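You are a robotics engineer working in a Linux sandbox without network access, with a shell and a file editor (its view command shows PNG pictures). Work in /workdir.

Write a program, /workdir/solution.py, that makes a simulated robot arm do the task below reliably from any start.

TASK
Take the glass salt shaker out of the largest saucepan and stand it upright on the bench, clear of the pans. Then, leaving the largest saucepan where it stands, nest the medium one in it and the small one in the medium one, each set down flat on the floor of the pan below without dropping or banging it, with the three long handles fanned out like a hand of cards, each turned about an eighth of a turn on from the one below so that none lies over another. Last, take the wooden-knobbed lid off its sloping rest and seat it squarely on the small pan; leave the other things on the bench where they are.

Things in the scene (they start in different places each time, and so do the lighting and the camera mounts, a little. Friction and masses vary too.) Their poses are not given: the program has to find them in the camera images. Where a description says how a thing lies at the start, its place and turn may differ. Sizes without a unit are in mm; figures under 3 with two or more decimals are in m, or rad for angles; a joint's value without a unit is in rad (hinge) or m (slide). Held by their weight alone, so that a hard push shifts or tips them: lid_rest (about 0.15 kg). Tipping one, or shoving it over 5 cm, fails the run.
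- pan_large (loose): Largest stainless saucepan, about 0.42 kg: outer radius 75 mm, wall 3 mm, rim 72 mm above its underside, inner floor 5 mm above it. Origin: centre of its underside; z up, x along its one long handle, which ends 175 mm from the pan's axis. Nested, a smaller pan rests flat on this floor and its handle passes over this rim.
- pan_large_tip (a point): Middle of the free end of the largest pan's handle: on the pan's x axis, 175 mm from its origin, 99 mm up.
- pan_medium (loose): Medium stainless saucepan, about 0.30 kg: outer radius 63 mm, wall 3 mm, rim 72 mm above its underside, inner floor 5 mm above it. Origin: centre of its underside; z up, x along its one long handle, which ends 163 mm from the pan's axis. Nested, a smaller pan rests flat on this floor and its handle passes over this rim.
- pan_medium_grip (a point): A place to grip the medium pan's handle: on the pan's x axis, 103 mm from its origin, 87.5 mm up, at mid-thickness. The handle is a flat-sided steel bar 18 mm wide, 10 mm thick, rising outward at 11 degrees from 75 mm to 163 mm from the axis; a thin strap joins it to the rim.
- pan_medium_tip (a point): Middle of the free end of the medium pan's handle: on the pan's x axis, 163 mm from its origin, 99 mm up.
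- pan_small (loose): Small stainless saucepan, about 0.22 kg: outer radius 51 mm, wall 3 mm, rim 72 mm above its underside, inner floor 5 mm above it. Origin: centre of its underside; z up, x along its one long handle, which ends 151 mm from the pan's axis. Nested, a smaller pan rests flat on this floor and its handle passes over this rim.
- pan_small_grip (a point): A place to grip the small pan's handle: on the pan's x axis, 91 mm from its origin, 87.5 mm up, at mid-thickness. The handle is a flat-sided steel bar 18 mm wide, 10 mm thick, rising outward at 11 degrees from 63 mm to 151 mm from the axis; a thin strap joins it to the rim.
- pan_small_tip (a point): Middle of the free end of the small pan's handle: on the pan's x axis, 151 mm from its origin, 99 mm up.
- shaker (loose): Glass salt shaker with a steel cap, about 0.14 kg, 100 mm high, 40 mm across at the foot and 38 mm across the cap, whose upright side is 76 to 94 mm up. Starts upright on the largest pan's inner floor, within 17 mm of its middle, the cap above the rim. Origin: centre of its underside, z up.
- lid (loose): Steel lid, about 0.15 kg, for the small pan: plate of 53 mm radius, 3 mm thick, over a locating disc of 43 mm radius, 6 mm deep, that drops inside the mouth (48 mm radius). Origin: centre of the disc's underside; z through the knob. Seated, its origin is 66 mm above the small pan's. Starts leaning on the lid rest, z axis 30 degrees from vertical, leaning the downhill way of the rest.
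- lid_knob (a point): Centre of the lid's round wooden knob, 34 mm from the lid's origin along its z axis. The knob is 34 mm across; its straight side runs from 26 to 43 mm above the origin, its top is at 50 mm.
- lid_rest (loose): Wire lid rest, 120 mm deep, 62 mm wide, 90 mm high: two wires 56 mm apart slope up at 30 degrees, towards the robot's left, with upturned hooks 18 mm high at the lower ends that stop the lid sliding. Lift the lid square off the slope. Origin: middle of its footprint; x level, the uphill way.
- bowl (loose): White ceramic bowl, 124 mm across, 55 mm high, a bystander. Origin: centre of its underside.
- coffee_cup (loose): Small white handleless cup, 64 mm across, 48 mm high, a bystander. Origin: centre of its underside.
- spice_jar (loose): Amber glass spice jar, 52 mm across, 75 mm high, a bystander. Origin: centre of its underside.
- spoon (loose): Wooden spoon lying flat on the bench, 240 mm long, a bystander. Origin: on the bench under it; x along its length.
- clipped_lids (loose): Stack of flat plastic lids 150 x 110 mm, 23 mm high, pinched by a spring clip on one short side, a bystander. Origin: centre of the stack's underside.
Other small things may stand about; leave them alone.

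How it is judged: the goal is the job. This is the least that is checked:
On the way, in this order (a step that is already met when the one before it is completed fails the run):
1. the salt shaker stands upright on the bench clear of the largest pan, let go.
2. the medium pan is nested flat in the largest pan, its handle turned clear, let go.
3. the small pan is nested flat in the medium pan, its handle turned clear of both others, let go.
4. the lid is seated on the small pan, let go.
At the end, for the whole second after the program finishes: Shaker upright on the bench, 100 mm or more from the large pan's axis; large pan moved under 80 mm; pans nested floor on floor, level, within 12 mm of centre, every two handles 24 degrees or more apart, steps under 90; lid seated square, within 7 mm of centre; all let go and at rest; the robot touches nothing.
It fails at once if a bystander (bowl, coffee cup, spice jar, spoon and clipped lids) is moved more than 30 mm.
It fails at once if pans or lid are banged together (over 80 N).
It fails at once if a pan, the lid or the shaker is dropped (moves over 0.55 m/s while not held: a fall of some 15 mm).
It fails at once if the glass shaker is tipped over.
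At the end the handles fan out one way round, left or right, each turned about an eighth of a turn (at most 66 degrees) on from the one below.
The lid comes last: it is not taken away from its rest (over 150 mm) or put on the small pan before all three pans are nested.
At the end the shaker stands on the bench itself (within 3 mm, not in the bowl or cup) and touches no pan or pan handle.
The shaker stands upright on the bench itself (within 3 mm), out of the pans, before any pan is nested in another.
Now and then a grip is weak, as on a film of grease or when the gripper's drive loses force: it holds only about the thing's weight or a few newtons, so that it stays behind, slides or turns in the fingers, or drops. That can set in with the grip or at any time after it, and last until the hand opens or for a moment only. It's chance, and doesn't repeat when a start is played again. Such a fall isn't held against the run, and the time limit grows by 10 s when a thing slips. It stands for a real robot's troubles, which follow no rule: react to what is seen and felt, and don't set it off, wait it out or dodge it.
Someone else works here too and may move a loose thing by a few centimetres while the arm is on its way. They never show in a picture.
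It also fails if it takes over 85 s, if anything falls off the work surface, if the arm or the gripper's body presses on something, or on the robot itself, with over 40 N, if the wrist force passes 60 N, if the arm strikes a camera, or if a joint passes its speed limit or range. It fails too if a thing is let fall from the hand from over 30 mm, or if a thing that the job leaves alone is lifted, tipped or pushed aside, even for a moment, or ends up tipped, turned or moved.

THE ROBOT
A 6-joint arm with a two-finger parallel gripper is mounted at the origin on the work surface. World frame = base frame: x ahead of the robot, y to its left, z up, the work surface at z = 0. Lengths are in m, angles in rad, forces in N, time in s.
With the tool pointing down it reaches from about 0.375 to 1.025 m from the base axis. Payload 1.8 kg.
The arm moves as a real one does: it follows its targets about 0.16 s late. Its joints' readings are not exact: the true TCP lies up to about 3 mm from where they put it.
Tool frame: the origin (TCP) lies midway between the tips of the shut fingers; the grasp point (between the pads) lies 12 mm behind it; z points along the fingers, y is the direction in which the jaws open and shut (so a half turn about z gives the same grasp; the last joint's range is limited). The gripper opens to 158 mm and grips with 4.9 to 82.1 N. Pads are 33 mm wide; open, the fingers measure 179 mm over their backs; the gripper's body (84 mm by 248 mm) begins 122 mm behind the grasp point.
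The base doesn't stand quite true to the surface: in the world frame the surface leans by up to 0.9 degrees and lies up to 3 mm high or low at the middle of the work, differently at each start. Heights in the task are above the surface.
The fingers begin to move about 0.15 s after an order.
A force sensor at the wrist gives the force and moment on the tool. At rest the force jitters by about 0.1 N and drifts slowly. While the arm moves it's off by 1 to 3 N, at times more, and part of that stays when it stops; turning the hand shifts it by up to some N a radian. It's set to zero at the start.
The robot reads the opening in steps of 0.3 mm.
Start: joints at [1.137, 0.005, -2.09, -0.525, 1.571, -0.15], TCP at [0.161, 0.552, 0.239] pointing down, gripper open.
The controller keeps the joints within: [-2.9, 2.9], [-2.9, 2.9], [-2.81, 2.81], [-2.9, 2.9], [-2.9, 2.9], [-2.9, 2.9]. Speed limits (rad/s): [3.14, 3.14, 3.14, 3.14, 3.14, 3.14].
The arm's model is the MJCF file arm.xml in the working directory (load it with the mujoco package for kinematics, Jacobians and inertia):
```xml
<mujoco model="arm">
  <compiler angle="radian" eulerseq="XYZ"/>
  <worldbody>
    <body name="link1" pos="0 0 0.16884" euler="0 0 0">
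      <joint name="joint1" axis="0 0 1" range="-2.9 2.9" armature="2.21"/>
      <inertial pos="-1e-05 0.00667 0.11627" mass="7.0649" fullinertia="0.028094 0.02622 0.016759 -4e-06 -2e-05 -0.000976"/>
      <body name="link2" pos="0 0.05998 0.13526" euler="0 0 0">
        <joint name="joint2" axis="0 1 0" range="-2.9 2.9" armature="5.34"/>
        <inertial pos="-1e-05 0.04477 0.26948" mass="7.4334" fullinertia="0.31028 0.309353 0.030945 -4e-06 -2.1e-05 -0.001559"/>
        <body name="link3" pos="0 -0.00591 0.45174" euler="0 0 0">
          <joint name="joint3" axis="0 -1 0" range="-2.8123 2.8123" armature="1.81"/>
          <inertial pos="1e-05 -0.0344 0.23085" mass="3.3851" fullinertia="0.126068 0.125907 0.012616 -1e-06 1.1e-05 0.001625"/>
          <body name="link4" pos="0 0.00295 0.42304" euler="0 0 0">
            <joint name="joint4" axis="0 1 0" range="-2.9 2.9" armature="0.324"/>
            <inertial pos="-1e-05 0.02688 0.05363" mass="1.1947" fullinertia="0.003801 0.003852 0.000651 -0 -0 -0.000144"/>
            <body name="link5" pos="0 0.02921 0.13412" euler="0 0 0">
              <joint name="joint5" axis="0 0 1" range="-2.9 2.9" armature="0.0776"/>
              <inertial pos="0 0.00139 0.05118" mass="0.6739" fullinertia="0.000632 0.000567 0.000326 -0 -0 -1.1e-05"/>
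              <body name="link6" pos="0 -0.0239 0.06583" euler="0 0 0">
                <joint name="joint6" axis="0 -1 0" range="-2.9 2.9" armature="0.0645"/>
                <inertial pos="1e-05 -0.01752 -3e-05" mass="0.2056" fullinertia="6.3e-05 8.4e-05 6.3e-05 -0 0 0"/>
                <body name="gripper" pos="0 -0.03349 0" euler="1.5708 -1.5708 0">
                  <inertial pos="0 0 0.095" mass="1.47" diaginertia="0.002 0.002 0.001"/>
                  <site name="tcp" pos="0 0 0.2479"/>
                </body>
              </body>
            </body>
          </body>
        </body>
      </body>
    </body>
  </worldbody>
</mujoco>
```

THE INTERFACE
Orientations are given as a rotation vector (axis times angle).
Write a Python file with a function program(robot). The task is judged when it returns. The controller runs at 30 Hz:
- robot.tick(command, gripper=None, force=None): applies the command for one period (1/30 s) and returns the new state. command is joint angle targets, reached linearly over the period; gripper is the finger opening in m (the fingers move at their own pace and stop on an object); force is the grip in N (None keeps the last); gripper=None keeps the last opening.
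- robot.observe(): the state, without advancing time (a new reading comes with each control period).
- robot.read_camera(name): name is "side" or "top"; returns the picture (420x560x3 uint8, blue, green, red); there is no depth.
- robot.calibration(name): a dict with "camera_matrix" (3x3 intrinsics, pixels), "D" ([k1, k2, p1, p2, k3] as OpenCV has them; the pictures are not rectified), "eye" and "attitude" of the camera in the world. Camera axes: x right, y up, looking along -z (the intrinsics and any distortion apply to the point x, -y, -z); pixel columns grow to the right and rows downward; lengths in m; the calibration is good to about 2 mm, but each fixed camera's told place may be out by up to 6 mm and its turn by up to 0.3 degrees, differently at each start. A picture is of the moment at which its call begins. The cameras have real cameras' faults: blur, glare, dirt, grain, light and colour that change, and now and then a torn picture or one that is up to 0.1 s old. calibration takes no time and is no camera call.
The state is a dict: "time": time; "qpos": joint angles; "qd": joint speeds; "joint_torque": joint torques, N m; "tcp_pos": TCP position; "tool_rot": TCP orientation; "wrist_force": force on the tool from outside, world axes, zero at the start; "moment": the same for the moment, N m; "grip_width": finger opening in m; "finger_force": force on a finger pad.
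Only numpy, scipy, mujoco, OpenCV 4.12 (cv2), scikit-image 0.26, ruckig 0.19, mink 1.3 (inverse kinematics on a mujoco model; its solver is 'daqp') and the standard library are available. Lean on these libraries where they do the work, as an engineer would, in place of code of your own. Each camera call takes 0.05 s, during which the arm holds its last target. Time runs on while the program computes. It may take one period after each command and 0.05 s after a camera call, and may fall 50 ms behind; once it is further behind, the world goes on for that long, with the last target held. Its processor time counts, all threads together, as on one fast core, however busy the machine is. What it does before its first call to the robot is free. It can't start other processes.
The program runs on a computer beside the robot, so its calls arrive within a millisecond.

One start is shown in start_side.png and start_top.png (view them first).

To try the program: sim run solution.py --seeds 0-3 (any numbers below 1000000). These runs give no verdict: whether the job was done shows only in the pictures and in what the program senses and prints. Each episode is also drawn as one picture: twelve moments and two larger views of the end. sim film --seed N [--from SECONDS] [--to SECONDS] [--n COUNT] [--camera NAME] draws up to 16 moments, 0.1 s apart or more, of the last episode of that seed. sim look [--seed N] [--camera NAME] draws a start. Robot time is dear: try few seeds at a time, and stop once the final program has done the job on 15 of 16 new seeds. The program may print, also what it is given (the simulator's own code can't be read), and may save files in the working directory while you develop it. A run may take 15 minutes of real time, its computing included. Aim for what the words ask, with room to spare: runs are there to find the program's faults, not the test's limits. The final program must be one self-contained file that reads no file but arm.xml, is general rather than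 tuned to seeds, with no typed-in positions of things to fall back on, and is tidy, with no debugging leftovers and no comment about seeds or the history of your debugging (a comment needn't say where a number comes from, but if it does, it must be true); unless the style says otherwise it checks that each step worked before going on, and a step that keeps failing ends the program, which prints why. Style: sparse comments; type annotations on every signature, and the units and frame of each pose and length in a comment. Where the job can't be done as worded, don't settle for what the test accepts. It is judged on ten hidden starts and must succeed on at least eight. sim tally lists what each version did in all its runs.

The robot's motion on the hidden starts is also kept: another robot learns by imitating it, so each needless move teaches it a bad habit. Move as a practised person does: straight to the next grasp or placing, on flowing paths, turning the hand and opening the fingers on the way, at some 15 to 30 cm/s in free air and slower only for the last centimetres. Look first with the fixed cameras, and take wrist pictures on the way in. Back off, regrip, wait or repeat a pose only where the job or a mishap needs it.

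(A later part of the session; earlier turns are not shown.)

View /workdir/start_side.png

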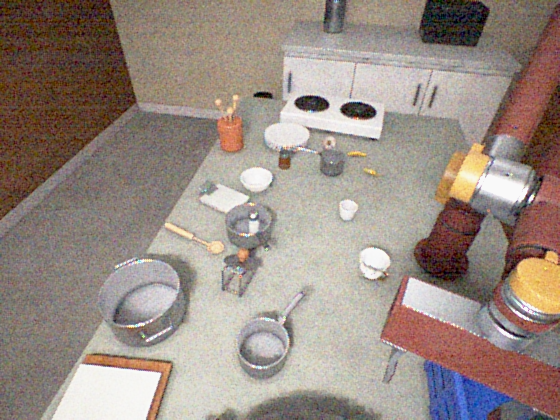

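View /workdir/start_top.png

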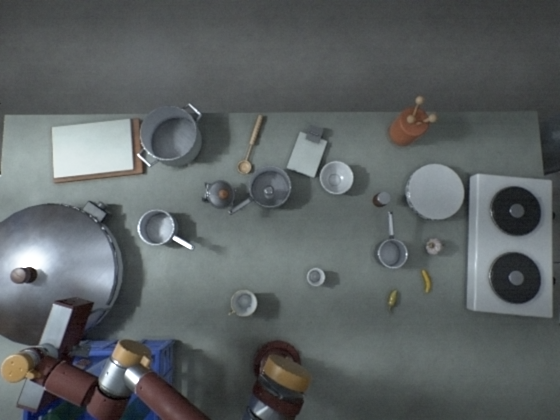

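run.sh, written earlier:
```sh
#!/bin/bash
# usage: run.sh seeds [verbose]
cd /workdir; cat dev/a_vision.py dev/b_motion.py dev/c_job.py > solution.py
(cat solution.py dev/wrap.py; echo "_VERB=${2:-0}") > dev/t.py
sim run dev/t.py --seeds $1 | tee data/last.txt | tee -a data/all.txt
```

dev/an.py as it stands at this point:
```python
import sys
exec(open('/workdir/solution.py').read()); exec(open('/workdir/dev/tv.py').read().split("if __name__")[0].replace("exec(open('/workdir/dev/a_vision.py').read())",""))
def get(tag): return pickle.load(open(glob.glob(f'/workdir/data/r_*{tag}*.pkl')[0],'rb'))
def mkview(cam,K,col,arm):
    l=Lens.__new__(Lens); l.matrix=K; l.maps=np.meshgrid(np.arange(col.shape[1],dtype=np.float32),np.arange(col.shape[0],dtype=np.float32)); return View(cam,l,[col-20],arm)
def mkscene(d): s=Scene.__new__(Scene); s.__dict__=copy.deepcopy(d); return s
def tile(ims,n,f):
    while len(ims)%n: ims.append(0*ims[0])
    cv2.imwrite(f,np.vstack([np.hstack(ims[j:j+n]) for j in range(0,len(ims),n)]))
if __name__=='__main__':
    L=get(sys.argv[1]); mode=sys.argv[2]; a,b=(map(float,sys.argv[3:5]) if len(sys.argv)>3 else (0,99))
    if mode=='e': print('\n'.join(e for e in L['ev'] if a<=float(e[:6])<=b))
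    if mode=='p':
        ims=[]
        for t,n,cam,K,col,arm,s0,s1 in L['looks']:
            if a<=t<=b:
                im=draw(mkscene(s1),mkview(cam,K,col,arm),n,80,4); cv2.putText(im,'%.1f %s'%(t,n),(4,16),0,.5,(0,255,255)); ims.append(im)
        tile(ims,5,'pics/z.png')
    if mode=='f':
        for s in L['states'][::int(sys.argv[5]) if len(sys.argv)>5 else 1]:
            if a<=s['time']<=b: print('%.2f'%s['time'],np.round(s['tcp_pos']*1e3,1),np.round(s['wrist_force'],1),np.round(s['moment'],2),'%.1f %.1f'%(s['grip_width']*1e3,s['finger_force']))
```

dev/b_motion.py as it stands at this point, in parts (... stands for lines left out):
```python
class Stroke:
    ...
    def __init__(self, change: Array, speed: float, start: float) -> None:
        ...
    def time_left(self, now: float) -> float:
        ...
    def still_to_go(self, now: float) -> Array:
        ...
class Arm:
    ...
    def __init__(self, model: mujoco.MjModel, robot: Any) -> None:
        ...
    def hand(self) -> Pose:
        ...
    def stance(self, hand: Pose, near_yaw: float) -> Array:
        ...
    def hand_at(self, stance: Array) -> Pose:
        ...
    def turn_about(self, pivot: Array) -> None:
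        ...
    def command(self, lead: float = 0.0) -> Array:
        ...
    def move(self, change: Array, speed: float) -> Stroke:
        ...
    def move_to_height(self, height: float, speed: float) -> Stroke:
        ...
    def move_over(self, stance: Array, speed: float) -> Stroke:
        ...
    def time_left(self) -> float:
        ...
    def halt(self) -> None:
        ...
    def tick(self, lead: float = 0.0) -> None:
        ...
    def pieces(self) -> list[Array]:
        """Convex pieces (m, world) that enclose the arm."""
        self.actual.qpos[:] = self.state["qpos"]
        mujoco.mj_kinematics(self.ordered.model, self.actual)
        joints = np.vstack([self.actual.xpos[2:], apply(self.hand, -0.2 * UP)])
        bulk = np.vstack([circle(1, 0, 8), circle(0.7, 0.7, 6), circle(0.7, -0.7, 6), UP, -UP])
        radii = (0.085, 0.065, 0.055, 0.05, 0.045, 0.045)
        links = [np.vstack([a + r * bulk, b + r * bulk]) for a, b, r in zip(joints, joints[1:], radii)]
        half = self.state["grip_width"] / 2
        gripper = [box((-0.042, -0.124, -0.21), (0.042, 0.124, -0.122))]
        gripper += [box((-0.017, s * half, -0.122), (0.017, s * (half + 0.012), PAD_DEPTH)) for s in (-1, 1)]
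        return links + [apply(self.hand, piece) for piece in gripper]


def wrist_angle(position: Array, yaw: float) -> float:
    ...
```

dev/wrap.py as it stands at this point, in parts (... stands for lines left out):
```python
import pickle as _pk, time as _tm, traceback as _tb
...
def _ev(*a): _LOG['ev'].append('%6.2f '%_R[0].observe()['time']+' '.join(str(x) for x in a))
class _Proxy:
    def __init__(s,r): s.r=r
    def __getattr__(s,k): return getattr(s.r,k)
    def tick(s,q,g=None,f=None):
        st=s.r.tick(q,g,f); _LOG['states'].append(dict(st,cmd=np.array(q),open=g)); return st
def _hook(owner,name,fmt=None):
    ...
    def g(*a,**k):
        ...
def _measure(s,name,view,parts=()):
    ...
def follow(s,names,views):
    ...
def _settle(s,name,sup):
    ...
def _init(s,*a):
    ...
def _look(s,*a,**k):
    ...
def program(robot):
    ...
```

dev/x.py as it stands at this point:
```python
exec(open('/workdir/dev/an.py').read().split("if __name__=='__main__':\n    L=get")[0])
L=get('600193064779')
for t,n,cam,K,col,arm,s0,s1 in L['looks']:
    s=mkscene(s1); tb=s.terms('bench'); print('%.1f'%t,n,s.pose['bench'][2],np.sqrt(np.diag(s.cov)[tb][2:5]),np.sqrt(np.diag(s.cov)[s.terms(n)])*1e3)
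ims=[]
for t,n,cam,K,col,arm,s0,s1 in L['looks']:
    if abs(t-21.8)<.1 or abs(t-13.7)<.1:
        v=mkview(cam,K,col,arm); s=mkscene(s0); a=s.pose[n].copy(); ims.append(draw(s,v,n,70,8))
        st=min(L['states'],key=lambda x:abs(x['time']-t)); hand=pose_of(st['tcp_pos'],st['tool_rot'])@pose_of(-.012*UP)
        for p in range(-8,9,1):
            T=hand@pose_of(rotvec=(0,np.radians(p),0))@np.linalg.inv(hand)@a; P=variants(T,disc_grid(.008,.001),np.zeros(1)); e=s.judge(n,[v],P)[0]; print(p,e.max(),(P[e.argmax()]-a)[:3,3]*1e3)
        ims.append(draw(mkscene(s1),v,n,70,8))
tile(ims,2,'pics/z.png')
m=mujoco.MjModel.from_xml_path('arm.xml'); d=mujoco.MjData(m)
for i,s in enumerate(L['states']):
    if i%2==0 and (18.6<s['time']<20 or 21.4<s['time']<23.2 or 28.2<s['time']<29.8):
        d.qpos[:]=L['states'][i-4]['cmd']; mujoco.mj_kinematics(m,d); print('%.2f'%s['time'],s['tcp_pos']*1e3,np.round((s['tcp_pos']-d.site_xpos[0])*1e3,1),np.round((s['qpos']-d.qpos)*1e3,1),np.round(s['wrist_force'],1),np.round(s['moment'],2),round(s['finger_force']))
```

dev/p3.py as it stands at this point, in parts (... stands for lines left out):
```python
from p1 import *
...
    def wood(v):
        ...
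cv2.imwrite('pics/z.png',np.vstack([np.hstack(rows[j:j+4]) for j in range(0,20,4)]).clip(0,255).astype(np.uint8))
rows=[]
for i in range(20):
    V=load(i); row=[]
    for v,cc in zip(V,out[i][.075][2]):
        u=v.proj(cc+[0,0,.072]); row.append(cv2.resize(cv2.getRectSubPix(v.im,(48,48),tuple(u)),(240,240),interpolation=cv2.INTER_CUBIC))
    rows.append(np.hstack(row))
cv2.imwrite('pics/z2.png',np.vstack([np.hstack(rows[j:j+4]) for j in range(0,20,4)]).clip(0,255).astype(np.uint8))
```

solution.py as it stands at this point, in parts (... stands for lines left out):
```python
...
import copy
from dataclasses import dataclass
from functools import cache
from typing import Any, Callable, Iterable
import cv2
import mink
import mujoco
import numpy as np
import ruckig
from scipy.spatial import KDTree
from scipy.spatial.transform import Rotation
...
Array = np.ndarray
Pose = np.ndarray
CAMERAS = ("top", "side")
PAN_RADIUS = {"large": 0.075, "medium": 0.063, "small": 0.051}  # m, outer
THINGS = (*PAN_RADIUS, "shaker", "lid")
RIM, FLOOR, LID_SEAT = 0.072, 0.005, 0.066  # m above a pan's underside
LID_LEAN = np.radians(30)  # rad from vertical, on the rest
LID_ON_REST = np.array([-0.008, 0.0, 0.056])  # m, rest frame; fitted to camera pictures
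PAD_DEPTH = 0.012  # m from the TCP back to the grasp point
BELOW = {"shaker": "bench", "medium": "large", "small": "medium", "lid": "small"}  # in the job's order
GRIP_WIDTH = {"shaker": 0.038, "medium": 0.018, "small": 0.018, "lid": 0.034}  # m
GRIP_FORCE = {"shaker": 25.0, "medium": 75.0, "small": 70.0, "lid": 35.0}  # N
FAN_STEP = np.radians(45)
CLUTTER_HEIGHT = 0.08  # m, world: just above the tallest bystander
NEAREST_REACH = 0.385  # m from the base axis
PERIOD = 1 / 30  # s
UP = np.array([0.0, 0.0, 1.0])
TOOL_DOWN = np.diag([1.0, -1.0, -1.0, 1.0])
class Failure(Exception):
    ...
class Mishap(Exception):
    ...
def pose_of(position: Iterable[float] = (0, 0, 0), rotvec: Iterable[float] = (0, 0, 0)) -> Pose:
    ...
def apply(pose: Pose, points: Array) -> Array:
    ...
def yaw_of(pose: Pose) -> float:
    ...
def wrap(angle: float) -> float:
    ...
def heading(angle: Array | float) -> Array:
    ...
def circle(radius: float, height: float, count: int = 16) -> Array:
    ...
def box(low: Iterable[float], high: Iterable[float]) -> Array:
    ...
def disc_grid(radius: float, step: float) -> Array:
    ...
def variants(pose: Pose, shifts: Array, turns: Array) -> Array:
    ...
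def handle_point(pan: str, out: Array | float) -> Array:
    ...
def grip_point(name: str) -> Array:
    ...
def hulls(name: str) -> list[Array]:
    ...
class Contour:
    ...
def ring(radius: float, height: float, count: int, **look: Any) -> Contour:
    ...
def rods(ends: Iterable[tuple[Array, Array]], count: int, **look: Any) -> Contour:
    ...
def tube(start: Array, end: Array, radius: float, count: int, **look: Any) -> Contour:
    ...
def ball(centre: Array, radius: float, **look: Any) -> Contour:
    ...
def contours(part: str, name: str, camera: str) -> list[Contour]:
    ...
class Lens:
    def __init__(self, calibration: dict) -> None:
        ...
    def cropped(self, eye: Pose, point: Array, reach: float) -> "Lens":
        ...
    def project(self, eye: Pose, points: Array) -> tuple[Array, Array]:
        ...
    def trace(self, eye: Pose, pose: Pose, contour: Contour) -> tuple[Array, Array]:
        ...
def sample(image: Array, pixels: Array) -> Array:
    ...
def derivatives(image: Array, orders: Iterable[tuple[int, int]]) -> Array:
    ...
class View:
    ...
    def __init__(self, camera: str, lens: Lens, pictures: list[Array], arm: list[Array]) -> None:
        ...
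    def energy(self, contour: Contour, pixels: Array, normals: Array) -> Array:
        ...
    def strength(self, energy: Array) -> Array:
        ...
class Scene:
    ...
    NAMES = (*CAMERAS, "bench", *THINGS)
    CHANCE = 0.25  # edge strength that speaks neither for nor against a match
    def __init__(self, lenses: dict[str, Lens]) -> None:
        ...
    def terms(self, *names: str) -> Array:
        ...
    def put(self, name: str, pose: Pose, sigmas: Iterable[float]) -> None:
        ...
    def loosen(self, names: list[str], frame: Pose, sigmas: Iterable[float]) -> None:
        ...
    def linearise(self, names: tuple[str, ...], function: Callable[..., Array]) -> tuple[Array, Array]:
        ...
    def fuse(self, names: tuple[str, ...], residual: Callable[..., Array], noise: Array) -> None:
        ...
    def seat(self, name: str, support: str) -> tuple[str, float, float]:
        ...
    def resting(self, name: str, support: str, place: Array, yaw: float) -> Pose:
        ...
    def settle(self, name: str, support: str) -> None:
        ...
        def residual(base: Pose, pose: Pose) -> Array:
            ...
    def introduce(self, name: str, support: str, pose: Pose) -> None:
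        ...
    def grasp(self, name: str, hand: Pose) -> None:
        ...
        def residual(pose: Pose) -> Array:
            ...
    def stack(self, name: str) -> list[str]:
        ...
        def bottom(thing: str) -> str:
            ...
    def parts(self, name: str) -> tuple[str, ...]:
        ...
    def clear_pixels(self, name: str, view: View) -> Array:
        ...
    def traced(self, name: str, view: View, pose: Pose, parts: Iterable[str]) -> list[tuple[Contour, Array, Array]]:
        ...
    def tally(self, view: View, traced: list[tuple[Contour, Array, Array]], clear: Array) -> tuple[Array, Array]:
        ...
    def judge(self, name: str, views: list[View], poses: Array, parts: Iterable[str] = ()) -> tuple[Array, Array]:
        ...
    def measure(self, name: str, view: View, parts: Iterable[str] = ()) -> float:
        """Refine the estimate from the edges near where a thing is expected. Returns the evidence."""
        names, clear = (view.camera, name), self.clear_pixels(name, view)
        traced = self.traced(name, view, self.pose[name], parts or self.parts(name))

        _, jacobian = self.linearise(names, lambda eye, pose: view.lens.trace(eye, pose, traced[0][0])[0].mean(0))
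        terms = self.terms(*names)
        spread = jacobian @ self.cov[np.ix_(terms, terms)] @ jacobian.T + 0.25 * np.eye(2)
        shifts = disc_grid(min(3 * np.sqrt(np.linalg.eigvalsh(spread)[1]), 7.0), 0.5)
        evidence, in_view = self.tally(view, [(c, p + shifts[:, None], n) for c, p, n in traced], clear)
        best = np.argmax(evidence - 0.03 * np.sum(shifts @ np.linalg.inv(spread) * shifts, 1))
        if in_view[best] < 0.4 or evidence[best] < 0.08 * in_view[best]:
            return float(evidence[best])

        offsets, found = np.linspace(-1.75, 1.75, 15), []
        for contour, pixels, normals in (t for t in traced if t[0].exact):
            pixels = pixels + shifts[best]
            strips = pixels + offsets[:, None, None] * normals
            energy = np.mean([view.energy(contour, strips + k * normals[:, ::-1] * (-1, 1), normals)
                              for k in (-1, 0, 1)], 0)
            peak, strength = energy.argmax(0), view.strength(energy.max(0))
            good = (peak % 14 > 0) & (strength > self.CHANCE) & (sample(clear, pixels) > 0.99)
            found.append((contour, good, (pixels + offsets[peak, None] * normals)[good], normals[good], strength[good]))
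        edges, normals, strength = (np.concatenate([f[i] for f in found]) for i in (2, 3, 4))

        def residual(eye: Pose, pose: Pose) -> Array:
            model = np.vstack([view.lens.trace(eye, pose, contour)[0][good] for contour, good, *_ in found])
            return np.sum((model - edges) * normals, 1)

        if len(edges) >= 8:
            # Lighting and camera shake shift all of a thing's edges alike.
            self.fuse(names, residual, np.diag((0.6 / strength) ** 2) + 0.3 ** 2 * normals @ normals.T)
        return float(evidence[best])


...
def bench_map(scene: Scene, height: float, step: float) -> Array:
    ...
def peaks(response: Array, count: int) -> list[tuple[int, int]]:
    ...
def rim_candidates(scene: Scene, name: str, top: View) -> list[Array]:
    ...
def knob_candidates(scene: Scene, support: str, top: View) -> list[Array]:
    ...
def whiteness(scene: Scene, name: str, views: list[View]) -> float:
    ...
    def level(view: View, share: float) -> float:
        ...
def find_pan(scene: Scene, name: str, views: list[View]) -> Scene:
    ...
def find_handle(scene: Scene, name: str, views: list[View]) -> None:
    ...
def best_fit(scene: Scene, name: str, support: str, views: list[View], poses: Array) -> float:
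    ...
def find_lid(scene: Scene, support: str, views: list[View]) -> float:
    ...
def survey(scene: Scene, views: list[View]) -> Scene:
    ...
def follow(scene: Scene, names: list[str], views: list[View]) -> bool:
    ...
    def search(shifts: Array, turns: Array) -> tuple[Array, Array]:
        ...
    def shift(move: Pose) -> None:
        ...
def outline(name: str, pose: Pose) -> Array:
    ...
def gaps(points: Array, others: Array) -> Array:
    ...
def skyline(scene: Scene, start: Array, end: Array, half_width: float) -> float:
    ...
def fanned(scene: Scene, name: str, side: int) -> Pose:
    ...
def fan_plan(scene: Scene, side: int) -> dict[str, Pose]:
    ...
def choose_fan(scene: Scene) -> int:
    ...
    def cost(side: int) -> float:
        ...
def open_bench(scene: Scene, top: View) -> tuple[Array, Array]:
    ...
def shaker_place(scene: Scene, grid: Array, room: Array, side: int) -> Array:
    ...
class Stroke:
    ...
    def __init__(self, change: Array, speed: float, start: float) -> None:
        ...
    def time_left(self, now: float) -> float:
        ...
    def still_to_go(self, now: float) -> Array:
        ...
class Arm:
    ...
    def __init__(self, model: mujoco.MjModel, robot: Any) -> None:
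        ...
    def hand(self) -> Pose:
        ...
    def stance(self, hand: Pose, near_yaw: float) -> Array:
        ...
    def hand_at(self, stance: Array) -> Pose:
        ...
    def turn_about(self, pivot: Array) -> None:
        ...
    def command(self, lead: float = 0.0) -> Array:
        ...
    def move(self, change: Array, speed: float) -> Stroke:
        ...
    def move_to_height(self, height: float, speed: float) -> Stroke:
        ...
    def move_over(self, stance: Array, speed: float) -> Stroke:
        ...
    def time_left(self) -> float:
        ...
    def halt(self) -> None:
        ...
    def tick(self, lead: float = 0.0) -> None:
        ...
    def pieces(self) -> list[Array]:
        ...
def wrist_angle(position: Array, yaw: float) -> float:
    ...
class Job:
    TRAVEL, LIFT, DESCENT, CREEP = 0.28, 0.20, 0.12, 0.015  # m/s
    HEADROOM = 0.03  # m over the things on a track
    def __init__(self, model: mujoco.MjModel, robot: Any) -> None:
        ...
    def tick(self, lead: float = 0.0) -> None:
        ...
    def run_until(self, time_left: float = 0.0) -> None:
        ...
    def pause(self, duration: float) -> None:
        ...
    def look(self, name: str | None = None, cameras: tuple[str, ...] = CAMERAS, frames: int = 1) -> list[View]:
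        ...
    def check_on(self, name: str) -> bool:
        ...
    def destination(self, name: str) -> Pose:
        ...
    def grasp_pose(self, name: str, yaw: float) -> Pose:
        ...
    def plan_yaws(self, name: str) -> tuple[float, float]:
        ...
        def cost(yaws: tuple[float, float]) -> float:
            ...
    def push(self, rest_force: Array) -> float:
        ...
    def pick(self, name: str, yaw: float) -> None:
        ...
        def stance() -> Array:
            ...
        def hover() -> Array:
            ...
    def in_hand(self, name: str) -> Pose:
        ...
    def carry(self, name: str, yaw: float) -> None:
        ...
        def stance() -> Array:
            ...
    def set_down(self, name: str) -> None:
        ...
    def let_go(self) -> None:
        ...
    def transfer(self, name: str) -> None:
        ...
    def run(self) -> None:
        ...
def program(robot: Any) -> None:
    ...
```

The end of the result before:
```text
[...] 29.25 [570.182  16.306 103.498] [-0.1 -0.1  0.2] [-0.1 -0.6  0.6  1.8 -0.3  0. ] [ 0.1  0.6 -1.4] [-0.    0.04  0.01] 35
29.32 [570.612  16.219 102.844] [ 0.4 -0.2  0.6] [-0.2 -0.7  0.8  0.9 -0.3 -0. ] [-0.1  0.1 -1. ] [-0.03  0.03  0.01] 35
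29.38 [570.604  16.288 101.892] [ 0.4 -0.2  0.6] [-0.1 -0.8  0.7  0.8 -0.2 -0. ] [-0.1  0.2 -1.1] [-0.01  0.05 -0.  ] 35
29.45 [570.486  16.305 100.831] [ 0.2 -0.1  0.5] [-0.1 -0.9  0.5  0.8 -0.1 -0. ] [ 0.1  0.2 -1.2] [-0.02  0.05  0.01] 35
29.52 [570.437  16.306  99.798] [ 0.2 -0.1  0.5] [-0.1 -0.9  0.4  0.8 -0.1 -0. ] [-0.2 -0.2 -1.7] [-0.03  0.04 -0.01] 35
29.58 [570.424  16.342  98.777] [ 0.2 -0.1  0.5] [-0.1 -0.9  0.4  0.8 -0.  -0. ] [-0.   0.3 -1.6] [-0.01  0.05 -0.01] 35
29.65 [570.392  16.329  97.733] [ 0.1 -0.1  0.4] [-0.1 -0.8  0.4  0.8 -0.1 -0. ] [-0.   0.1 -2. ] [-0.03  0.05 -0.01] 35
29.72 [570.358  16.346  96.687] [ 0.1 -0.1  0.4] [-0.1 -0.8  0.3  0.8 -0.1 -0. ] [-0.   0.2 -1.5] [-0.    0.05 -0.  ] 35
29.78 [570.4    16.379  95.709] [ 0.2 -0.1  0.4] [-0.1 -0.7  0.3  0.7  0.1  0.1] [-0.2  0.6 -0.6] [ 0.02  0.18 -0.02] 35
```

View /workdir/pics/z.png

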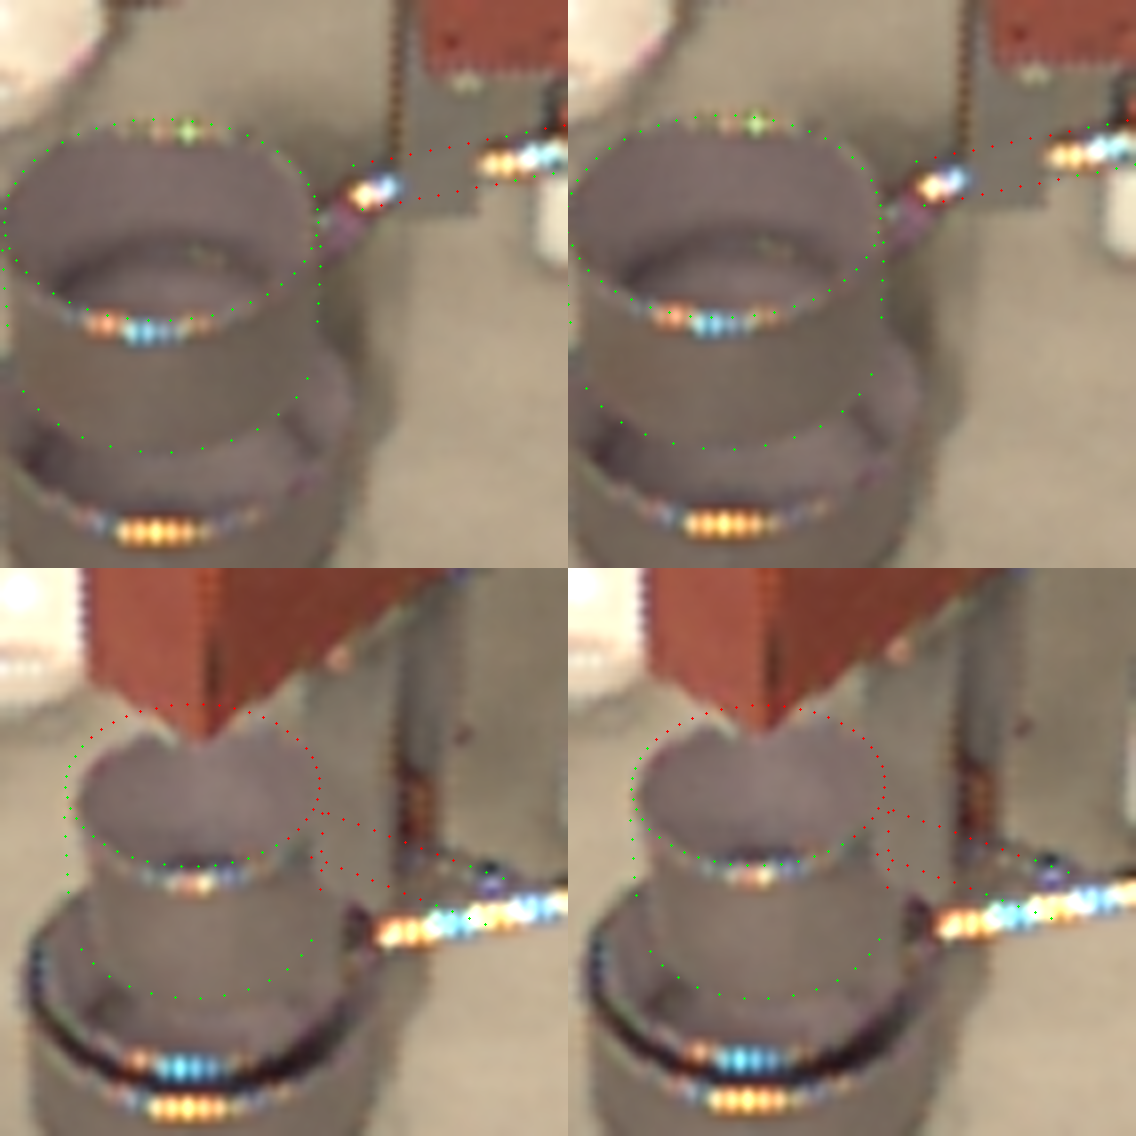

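```bash
cd /workdir; python - <<'E'
import re
s=open('dev/a_vision.py').read()
s=s.replace('''            # Lighting and camera shake shift all of a thing's edges alike.
            self.fuse(names, residual, np.diag((0.6 / strength) ** 2) + 0.3 ** 2 * normals @ normals.T)''','''            # Lighting and camera shake shift, swell and stretch a thing's outline as a whole.
            a, b = normals.T
            shared = 0.4 * np.column_stack([a, b, a * a, b * b, 2 * a * b])
            self.fuse(names, residual, np.diag((0.6 / strength) ** 2) + shared @ shared.T)''')
open('dev/a_vision.py','w').write(s)
s=open('dev/b_motion.py').read()
s=s.replace("box((-0.017, s * half, -0.122), (0.017, s * (half + 0.012), PAD_DEPTH))","box((-0.019, s * half, -0.122), (0.019, s * (half + 0.018), PAD_DEPTH))")
open('dev/b_motion.py','w').write(s)
s=open('dev/wrap.py').read()
s=s.replace("_LOG['states'].append(dict(st,cmd=np.array(q),open=g)); return st","""_LOG['states'].append(dict(st,cmd=np.array(q),open=g,held=_R[1].held,force=f))
        w=bool(_R[1].held) and st['finger_force']<.7*f
        if w!=s.w: _ev('!! force',_R[1].held,'%.1f'%st['finger_force'])
        s.w=w; return st""").replace("s.r=r\n","s.r=r; s.w=False\n")
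open('dev/wrap.py','w').write(s)
E
time dev/run.sh 4-9
```

```text
seed 4: ran (33.46 s, 0.33 s of it while the program computed)
  peaks (forces smoothed over 0.04 s; joint_speed as a share of its limit): {'wrist_N': 7.6, 'joint_speed': 0.55}
  printed:
    LOG 879346736654
      7.44   settle shaker [-99.3 -85.2   1.3] [ 0.1 -0. ]
     16.12   settle medium [-0.3 -1.2 -1.2] [-0.1 -0.1]
     24.01   settle small [-1.4 -1.2 -0.7] [-0.2  0. ]
     30.79   settle lid [-1.1  0.4  0.2] [-0.  -0.1]
     32.06 end
seed 5: ran (32.92 s, 0.35 s of it while the program computed)
  peaks (forces smoothed over 0.04 s; joint_speed as a share of its limit): {'wrist_N': 6.33, 'joint_speed': 0.48}
  printed:
    LOG 882494066375
      7.40   settle shaker [ -49.8 -175.4   -2.5] [ 0. -0.]
     14.85   settle medium [0.7 0.1 2.2] [ 0.1 -0. ]
     22.53   settle small [ 0.5 -0.4 -1.4] [ 0.1 -0.1]
     30.25   settle lid [ 0.8 -0.5  1. ] [ 0.  -0.1]
     31.52 end
seed 6: ran (33.75 s, 0.35 s of it while the program computed)
  peaks (forces smoothed over 0.04 s; joint_speed as a share of its limit): {'wrist_N': 9.9, 'joint_speed': 0.61}
  printed:
    LOG 882370215722
      7.37   settle shaker [57.  60.1 -2.6] [ 0.2 -0. ]
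     14.98   settle medium [1.1 1.1 3.4] [-0.1  0.3]
     23.23   settle small [ 0.2  1.7 -0.5] [-0.3  0. ]
     31.08   settle lid [-0.2 -0.4  1. ] [0.2 0. ]
     32.35 end
seed 7: ran (33.23 s, 0.33 s of it while the program computed)
  peaks (forces smoothed over 0.04 s; joint_speed as a share of its limit): {'wrist_N': 6.13, 'joint_speed': 0.61}
  printed:
    LOG 886295916764
      6.92   settle shaker [ -3.8 306.    2.1] [0.2 0.1]
     14.10   settle medium [-1.7  1.3  0. ] [-0.2 -0.1]
     22.68   settle small [-1.9 -0.1  2.3] [-0.1 -0.2]
     26.77 !! force lid 16.7
     27.13 !! force lid 35.0
     30.57   settle lid [ 0.1 -2.   2.8] [ 0.1 -0.2]
     31.83 end
seed 8: ran (32.97 s, 0.3 s of it while the program computed)
  peaks (forces smoothed over 0.04 s; joint_speed as a share of its limit): {'wrist_N': 6.79, 'joint_speed': 0.48}; upsets: ['pan_medium was moved 16 mm at 6.6 s']
  printed:
    LOG 044124194728
      7.38   settle shaker [ -53.8 -225.8    0.3] [ 0.1 -0.1]
      9.08   follow ['medium'] True [ 7.2 12.5  0. ] MOVED 139 ms
     15.20   settle medium [ 1.2 -0.6 -0.1] [0. 0.]
     22.72   settle small [1.1 0.1 0.3] [-0.  0.]
     30.30   settle lid [-0.5  1.9  2.7] [ 0.1 -0.1]
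     31.57 end
seed 9: ran (34.58 s, 0.28 s of it while the program computed)
  peaks (forces smoothed over 0.04 s; joint_speed as a share of its limit): {'wrist_N': 7.48, 'joint_speed': 0.29}; upsets: ['pan_medium was moved 22 mm at 10.1 s']
  printed:
    LOG 046124223917
      7.39   settle shaker [-44.9 235.3  -1.6] [0. 0.]
     10.36   follow ['medium'] True [-19.3 -12.1   0.1] MOVED 115 ms
     16.34   settle medium [ 0.3 -0.9 -2.3] [0.1 0.1]
     24.62   settle small [ 0.8 -0.3 -1.3] [0.  0.1]
     31.91   settle lid [1.1 0.1 0.7] [ 0.  -0.2]
     33.17 end
seed 4 drawn, picture: /workdir/pics/film_28_4.png
seed 5 drawn, picture: /workdir/pics/film_28_5.png
seed 6 drawn, picture: /workdir/pics/film_28_6.png
seed 7 drawn, picture: /workdir/pics/film_28_7.png
seed 8 drawn, picture: /workdir/pics/film_28_8.png
seed 9 drawn, picture: /workdir/pics/film_28_9.png
6 run

real	5m34.574s
user	0m0.099s
sys	0m0.051s
```

```bash
cd /workdir; cat > dev/fin.py <<'E'
exec(open('/workdir/dev/an.py').read().split("if __name__=='__main__':\n    L=get")[0])
import re
txt=open('data/last.txt').read(); ims=[]
for seed,tag in re.findall(r'seed (\d+): .*?LOG (\d+)',txt,re.S):
    L=get(tag); s=mkscene(L['scene']); row=[]
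    for c in ('side',):
        l=Lens(L['cal'][c]); im=cv2.remap(L['final'][c],*l.maps,cv2.INTER_CUBIC); u=l.project(s.pose[c],s.pose['large'][:3,3]+.06*UP)[0]
        im=cv2.getRectSubPix(im,(130,100),tuple(u)).astype(float); im=cv2.resize((im*125/im.mean()).clip(0,255).astype(np.uint8),None,fx=4,fy=4,interpolation=cv2.INTER_CUBIC); cv2.putText(im,seed,(4,20),0,.7,(0,255,255),2); ims.append(im)
tile(ims,3 if len(ims)<10 else 4,'pics/z.png')
E
python dev/fin.py; cat > dev/x.py <<'E'
exec(open('/workdir/dev/an.py').read().split("if __name__=='__main__':\n    L=get")[0])
for tag,t in (('600193064779',6.1),('044124194728',6.6),('046124223917',10.1)):
    L=get(tag); s=mkscene(L['looks'][0][6]); T=s.pose['medium']; g=apply(T,grip_point('medium'))[0]
    for dt in(-.4,-.2,0):
        st=min(L['states'],key=lambda x:abs(x['time']-t-dt)); print(tag,dt,np.linalg.norm(st['tcp_pos']-T[:3,3]),np.linalg.norm((st['tcp_pos']-T[:3,3])[:2]),np.linalg.norm(st['tcp_pos']-g))
for f in sorted(glob.glob('data/r_*.pkl'))[1:]:
    L=pickle.load(open(f,'rb')); S=L['states']; t=np.array([s['time'] for s in S]); M=np.array([s['moment'] for s in S]); R=Rotation.from_rotvec([s['tool_rot'] for s in S]).as_matrix(); P=np.array([s['tcp_pos'] for s in S])
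    from scipy.ndimage import uniform_filter1d as uf
    A=np.gradient(np.gradient(P,t,axis=0),t,axis=0); ax=np.einsum('ni,ni->n',A,R[:,:,0]); my=np.einsum('ni,ni->n',M,R[:,:,1]); F=np.array([s['wrist_force'] for s in S])
    for n in('medium','small'):
        k=np.array([s.get('held')==n for s in S]); 
        if not k.any(): continue
        i0=np.argmax(k); b=np.mean(my[i0-22:i0-12]); k&=P[:,2]>.1
        m=uf(my,6)[k]-b; a=uf(ax,6)[k]; c=np.linalg.lstsq(np.c_[a*0+1,a],m,rcond=None)[0]
        print(f[-8:],n,'base %.3f'%b,c,'raw range %.2f %.2f'%(m.min(),m.max()),'comp %.2f %.2f'%((m-c[1]*a).min(),(m-c[1]*a).max()),'Fz %.1f %.1f'%(uf(F[:,2],6)[k].min(),uf(F[:,2],6)[k].max()))
E
python dev/x.py
```

View /workdir/pics/z.png

```text
600193064779 -0.4 0.36388682212000933 0.2993919842764138 0.345726904049585
600193064779 -0.2 0.33170741615687477 0.2590405139671354 0.2986814243504144
600193064779 0 0.305729404958833 0.22464571844461614 0.25416162058985764
044124194728 -0.4 0.2509048745914201 0.17749254643779466 0.17919224015240004
044124194728 -0.2 0.22863035575345042 0.1748515905073364 0.15977087838907897
044124194728 0 0.20502869475851815 0.17447431182121897 0.14979273163455506
046124223917 -0.4 0.2741610211551016 0.23844945958393746 0.2822607645078359
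046124223917 -0.2 0.23087260184502242 0.18717864291004524 0.22796487200274917
046124223917 0 0.19430751252185602 0.1394980326251872 0.17404455258419235
3917.pkl medium base 0.045 [ 0.273 -0.243] raw range 0.21 0.39 comp 0.22 0.33 Fz -4.3 -1.5
3917.pkl small base 0.005 [ 0.196 -0.231] raw range 0.13 0.35 comp 0.12 0.22 Fz -3.6 -0.8
6654.pkl medium base -0.069 [-0.258 -0.24 ] raw range -0.35 -0.09 comp -0.33 -0.19 Fz -5.3 -1.7
6654.pkl small base 0.024 [-0.161 -0.248] raw range -0.26 -0.07 comp -0.24 -0.13 Fz -3.1 -0.8
5722.pkl medium base 0.014 [ 0.36  -0.251] raw range 0.06 0.55 comp 0.06 0.47 Fz -4.9 -1.7
5722.pkl small base 0.011 [-0.16  -0.267] raw range -0.36 0.01 comp -0.20 -0.04 Fz -3.7 -0.3
6375.pkl medium base 0.137 [ 0.122 -0.1  ] raw range 0.02 0.25 comp 0.03 0.24 Fz -5.1 -2.2
6375.pkl small base 0.021 [ 0.126 -0.359] raw range -0.10 0.25 comp 0.04 0.24 Fz -5.1 -2.1
6764.pkl medium base 0.036 [-0.307 -0.266] raw range -0.53 -0.11 comp -0.38 -0.24 Fz -4.2 -1.8
6764.pkl small base -0.033 [ 0.204 -0.269] raw range 0.03 0.36 comp 0.07 0.24 Fz -3.8 -0.8
```

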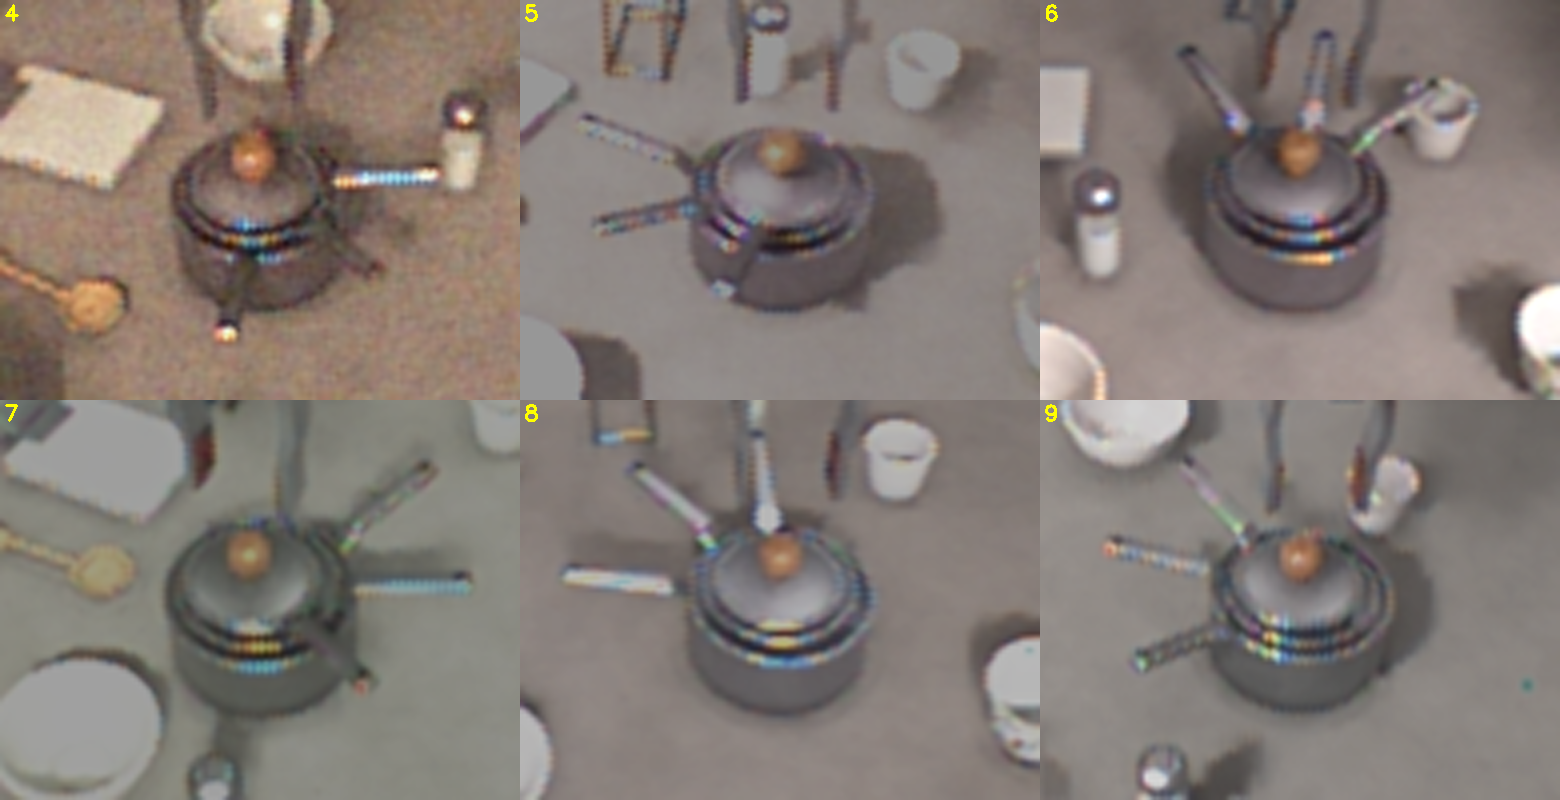

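```bash
cd /workdir; cat > dev/pl.py <<'E'
exec(open('/workdir/dev/an.py').read().split("if __name__=='__main__':\n    L=get")[0])
ims=[]
for tag in sys.argv[1:]:
    S=get(tag)['states']; t=np.array([s['time'] for s in S]); P=np.array([s['tcp_pos'] for s in S]); v=np.linalg.norm(np.diff(P,axis=0),axis=1)/np.diff(t)
    im=np.full((330,1800,3),255,np.uint8); k=1750/max(35,t[-1])
    for y in(0,.1,.2,.3): cv2.line(im,(0,int(310-y*800)),(1800,int(310-y*800)),(220,220,220))
    for x in range(0,int(t[-1])+1,2): cv2.putText(im,str(x),(int(x*k),326),0,.4,0)
    for y,c in((np.r_[0,v],(0,0,255)),(P[:,2],(255,0,0)),(np.array([s['grip_width'] for s in S]),(0,160,0))): cv2.polylines(im,[np.c_[t*k,310-y*800].astype(np.int32)],False,c,1,cv2.LINE_AA)
    ims.append(im)
cv2.imwrite('pics/z2.png',np.vstack(ims))
E
python dev/pl.py 879346736654 882370215722 046124223917; cat > dev/x.py <<'E'
exec(open('/workdir/dev/an.py').read().split("if __name__=='__main__':\n    L=get")[0])
import re,collections
R=collections.defaultdict(list)
for f in sorted(glob.glob('data/r_*.pkl')):
    for e in pickle.load(open(f,'rb'))['ev']:
        m=re.search(r'measure (\w+) (\w+) (\w+) ev (\S+)/(\S+) d (.*) cam',e)
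        if m:
            if float(m[5])>.4: R[m[1],m[2],m[3]].append(round(float(m[4])/float(m[5]),2))
            if m[2]=='hand' and m[1]!='shaker': print(f[-8:-4],e)
for k in R: print(k,sorted(R[k]))
E
python dev/x.py
```

View /workdir/pics/z2.png

```text
4728  10.67    measure medium hand side ev 1.19/3.56 d [-1.1 -0.   1.1] [-0.   0.4  0.1] cam [ 0.1  0.3 -0.2]
4728  13.60    measure medium hand side ev 1.11/3.22 d [ 3.2 -1.5  0.2] [-0.1 -0.1 -0.1] cam [-1.3  0.2 -0.3]
4728  18.72    measure small hand side ev 1.50/2.97 d [-0.3 -0.4  0.4] [-0.   0.2  0.1] cam [0.1 1.4 0.2]
4728  21.15    measure small hand side ev 0.92/3.22 d [ 0.2  0.6 -0.3] [ 0.  -0.1 -0.1] cam [-0.6  0.1  0.1]
4728  26.27    measure lid hand side ev 0.56/1.44 d [0.  0.  0.1] [-0.1 -0.4 -0. ] cam [ 0.1  0.  -0.1]
4728  29.33    measure lid hand side ev 0.34/1.11 d [-0.3  1.6 -0.1] [-0.   0.1 -0.1] cam [-0.  -0.3  0.5]
3917  12.01    measure medium hand side ev 0.96/3.36 d [ 0.8 -0.4 -0.8] [-0.  -0.2 -0.1] cam [-0.2 -0.5  0.1]
3917  14.61    measure medium hand side ev 1.29/3.47 d [ 0.1 -0.2  0.3] [-0.   0.2  0.1] cam [-0.1 -0.2 -0.1]
3917  20.16    measure small hand side ev 0.74/1.34 d [-0.1  0.2 -0.3] [ 0.1 -0.2 -0.1] cam [-0.3  0.6  0.1]
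3917  22.96    measure small hand side ev 1.23/3.31 d [-0.   0.8 -0.5] [0.1 0.2 0. ] cam [-0.6  0.4  0.1]
3917  28.14    measure lid hand side ev 0.19/1.18 d [-0.   0.3 -0.2] [-0.   0.2 -0. ] cam [ 0.  -0.1 -0. ]
3917  30.84    measure lid hand side ev 0.39/1.09 d [ 0.7 -2.3 -0.2] [-0.   0.4  0.2] cam [-0.1 -0.3 -1. ]
4779  11.02    measure medium hand side ev 1.35/3.44 d [ 3.1 -0.   0.9] [ 0.3  0.7 -0.1] cam [ 0.4 -1.2  0.2]
4779  13.75    measure medium hand side ev 1.21/3.64 d [ 1.6  1.2 -1. ] [-0.  -0.2  0.2] cam [-0.7 -1.8  0. ]
4779  19.13    measure small hand side ev 0.31/0.54 d [ 0.  -0.2 -0.1] [ 0. -0. -0.] cam [-0.9  0.3  0.3]
4779  21.83    measure small hand side ev 0.61/2.37 d [-2.9  2.1 -2.9] [ 0.1 -1.1  0.1] cam [0.2 1.3 0.4]
4779  26.25    measure lid hand side ev 0.25/1.14 d [-0.  -0.2 -0.2] [ 0.   0.1 -0. ] cam [-0.1  0.1  0.2]
4779  28.58    measure lid hand side ev 0.36/1.15 d [-0.  -1.7 -0.2] [-0.   0.6  0. ] cam [-0.  -0.2 -0.7]
6654  10.96    measure medium hand side ev 1.41/3.21 d [-0.2 -0.1  0.2] [-0.   0.1  0.1] cam [0.7 0.6 0. ]
6654  14.43    measure medium hand side ev 0.43/1.74 d [ 0.5 -0.5  0.4] [-0.   0.1  0. ] cam [-0.1  0.2 -0.1]
6654  19.81    measure small hand side ev 1.14/3.61 d [ 1.6 -0.   0.1] [ 0.1  0.5 -0.1] cam [ 0.3 -0.1  0.1]
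6654  22.31    measure small hand side ev 0.99/3.39 d [ 1.2  0.2 -0.1] [0.1 0.3 0. ] cam [-0.2 -0.7  0.1]
6654  27.26    measure lid hand side ev 0.18/1.18 d [-0.1 -0.2 -0.2] [ 0.  -0.3  0. ] cam [0.2 0.6 0.6]
6654  29.66    measure lid hand side ev 0.31/1.13 d [-0.8  0.7  0.2] [ 0.1  0.1 -0.1] cam [-0.1  0.2  0.6]
5722  10.92    measure medium hand side ev 0.40/2.56 d [ 0.4  0.2 -0.3] [-0.  -0.1 -0. ] cam [ 0.1 -0.   0.1]
5722  13.58    measure medium hand side ev 0.93/3.20 d [ 0.6 -0.   0.3] [-0.  -0.  -0.1] cam [-0.6  0.2 -0.1]
5722  18.80    measure small hand side ev 1.68/3.20 d [ 0.2 -0.3  0.8] [ 0.1  0.1 -0.1] cam [-0.2  0.6 -0.2]
5722  21.57    measure small hand side ev 0.99/3.29 d [-1.  -0.5  0.6] [-0.  -0.1  0.1] cam [-0.  -0.8 -0.6]
5722  27.02    measure lid hand side ev 0.16/1.50 d [-0.2  0.2  0. ] [ 0.2 -0.9  0.1] cam [-0.2  0.1 -0.2]
5722  30.05    measure lid hand side ev 0.34/1.12 d [0.5 1.2 0.1] [-0.1  0.   0. ] cam [-0.2 -0.3  0.4]
6375  10.62    measure medium hand side ev 0.90/3.52 d [ 0.3 -0.  -0.2] [0. 0. 0.] cam [-0.  -0.3  0.1]
6375  13.42    measure medium hand side ev 0.87/2.56 d [-0.8  0.5 -0.7] [-0.  -0.3 -0.2] cam [1.  0.2 0.1]
6375  18.27    measure small hand side ev 1.00/2.07 d [ 0.2 -0.2  0.2] [-0.1  0.   0. ] cam [-0.2  1.   0.3]
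6375  20.87    measure small hand side ev 0.39/1.23 d [ 0.1 -1.8  1.2] [0.  0.3 0.1] cam [-0.8 -0.7 -0.4]
6375  26.55    measure lid hand side ev 0.33/1.27 d [-0.1 -0.3  0.1] [ 0.1 -0.1  0.1] cam [0.  0.2 0. ]
6375  29.22    measure lid hand side ev 0.45/1.17 d [-0.2 -0.2 -0.2] [ 0. -0.  0.] cam [0.1 0.2 0.1]
6764  10.43    measure medium hand side ev 0.64/1.35 d [ 0.2 -0.   0.2] [-0.  -0.1  0.1] cam [ 0.3  0.4 -0.2]
6764  12.43    measure medium hand side ev 1.06/2.97 d [0.2 0.1 0.1] [ 0.1 -0.2  0.1] cam [ 0.1 -0.9 -0.3]
6764  18.02    measure small hand side ev 1.47/3.52 d [-0.6 -0.4  0.3] [-0.1  0.4  0.1] cam [ 0.  -0.2  0.1]
6764  21.18    measure small hand side ev 0.13/1.11 d [-1.2  1.2 -0.4] [ 0.  -0.3  0.1] cam [ 0.6 -0.4 -0.1]
6764  26.73    measure lid hand side ev 0.54/1.29 d [-0.  -0.2  0.5] [ 0.1 -0.6  0. ] cam [-0.  -0.1 -0.2]
6764  29.60    measure lid hand side ev 0.37/1.02 d [0.3 0.9 0.1] [-0.   0.3 -0. ] cam [-0.1 -0.2  0.4]
('large', 'bench', 'top') [0.45, 0.45, 0.46, 0.49, 0.51, 0.51, 0.51, 0.52, 0.52, 0.53, 0.53, 0.53, 0.55, 0.55]
('large', 'bench', 'side') [0.34, 0.37, 0.43, 0.44, 0.44, 0.45, 0.45, 0.45, 0.45, 0.47, 0.48, 0.49, 0.49, 0.49]
('shaker', 'large', 'top') [0.48, 0.48, 0.49, 0.49, 0.5, 0.54, 0.55]
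('shaker', 'large', 'side') [0.39, 0.44, 0.45, 0.45, 0.47, 0.5, 0.53]
('shaker', 'hand', 'side') [0.49, 0.51, 0.52, 0.53, 0.57, 0.6]
('medium', 'bench', 'side') [0.18, 0.29, 0.33, 0.38, 0.39, 0.42, 0.43]
('medium', 'hand', 'side') [0.16, 0.25, 0.26, 0.29, 0.29, 0.33, 0.33, 0.34, 0.34, 0.36, 0.37, 0.39, 0.44, 0.47]
('small', 'bench', 'top') [0.36, 0.38, 0.49, 0.55, 0.56]
('small', 'bench', 'side') [0.42, 0.45, 0.45, 0.47, 0.48, 0.48, 0.5]
('small', 'hand', 'side') [0.12, 0.26, 0.29, 0.29, 0.3, 0.32, 0.32, 0.37, 0.42, 0.48, 0.51, 0.52, 0.55, 0.57]
('medium', 'large', 'top') [0.34, 0.41, 0.46, 0.49, 0.5, 0.51, 0.53]
('medium', 'large', 'side') [0.35, 0.44, 0.46, 0.49, 0.52, 0.61]
('lid', 'rest', 'side') [0.26, 0.29, 0.3, 0.31, 0.35, 0.36, 0.37]
('lid', 'hand', 'side') [0.11, 0.15, 0.16, 0.22, 0.26, 0.27, 0.3, 0.31, 0.31, 0.36, 0.36, 0.38, 0.39, 0.42]
('small', 'medium', 'top') [0.31, 0.46, 0.46, 0.49, 0.5, 0.53, 0.59]
('small', 'medium', 'side') [0.37, 0.43, 0.46, 0.47, 0.48, 0.55, 0.57]
('medium', 'bench', 'top') [0.46, 0.47, 0.52, 0.57, 0.58, 0.6]
('lid', 'rest', 'top') [0.18, 0.22, 0.26]
```

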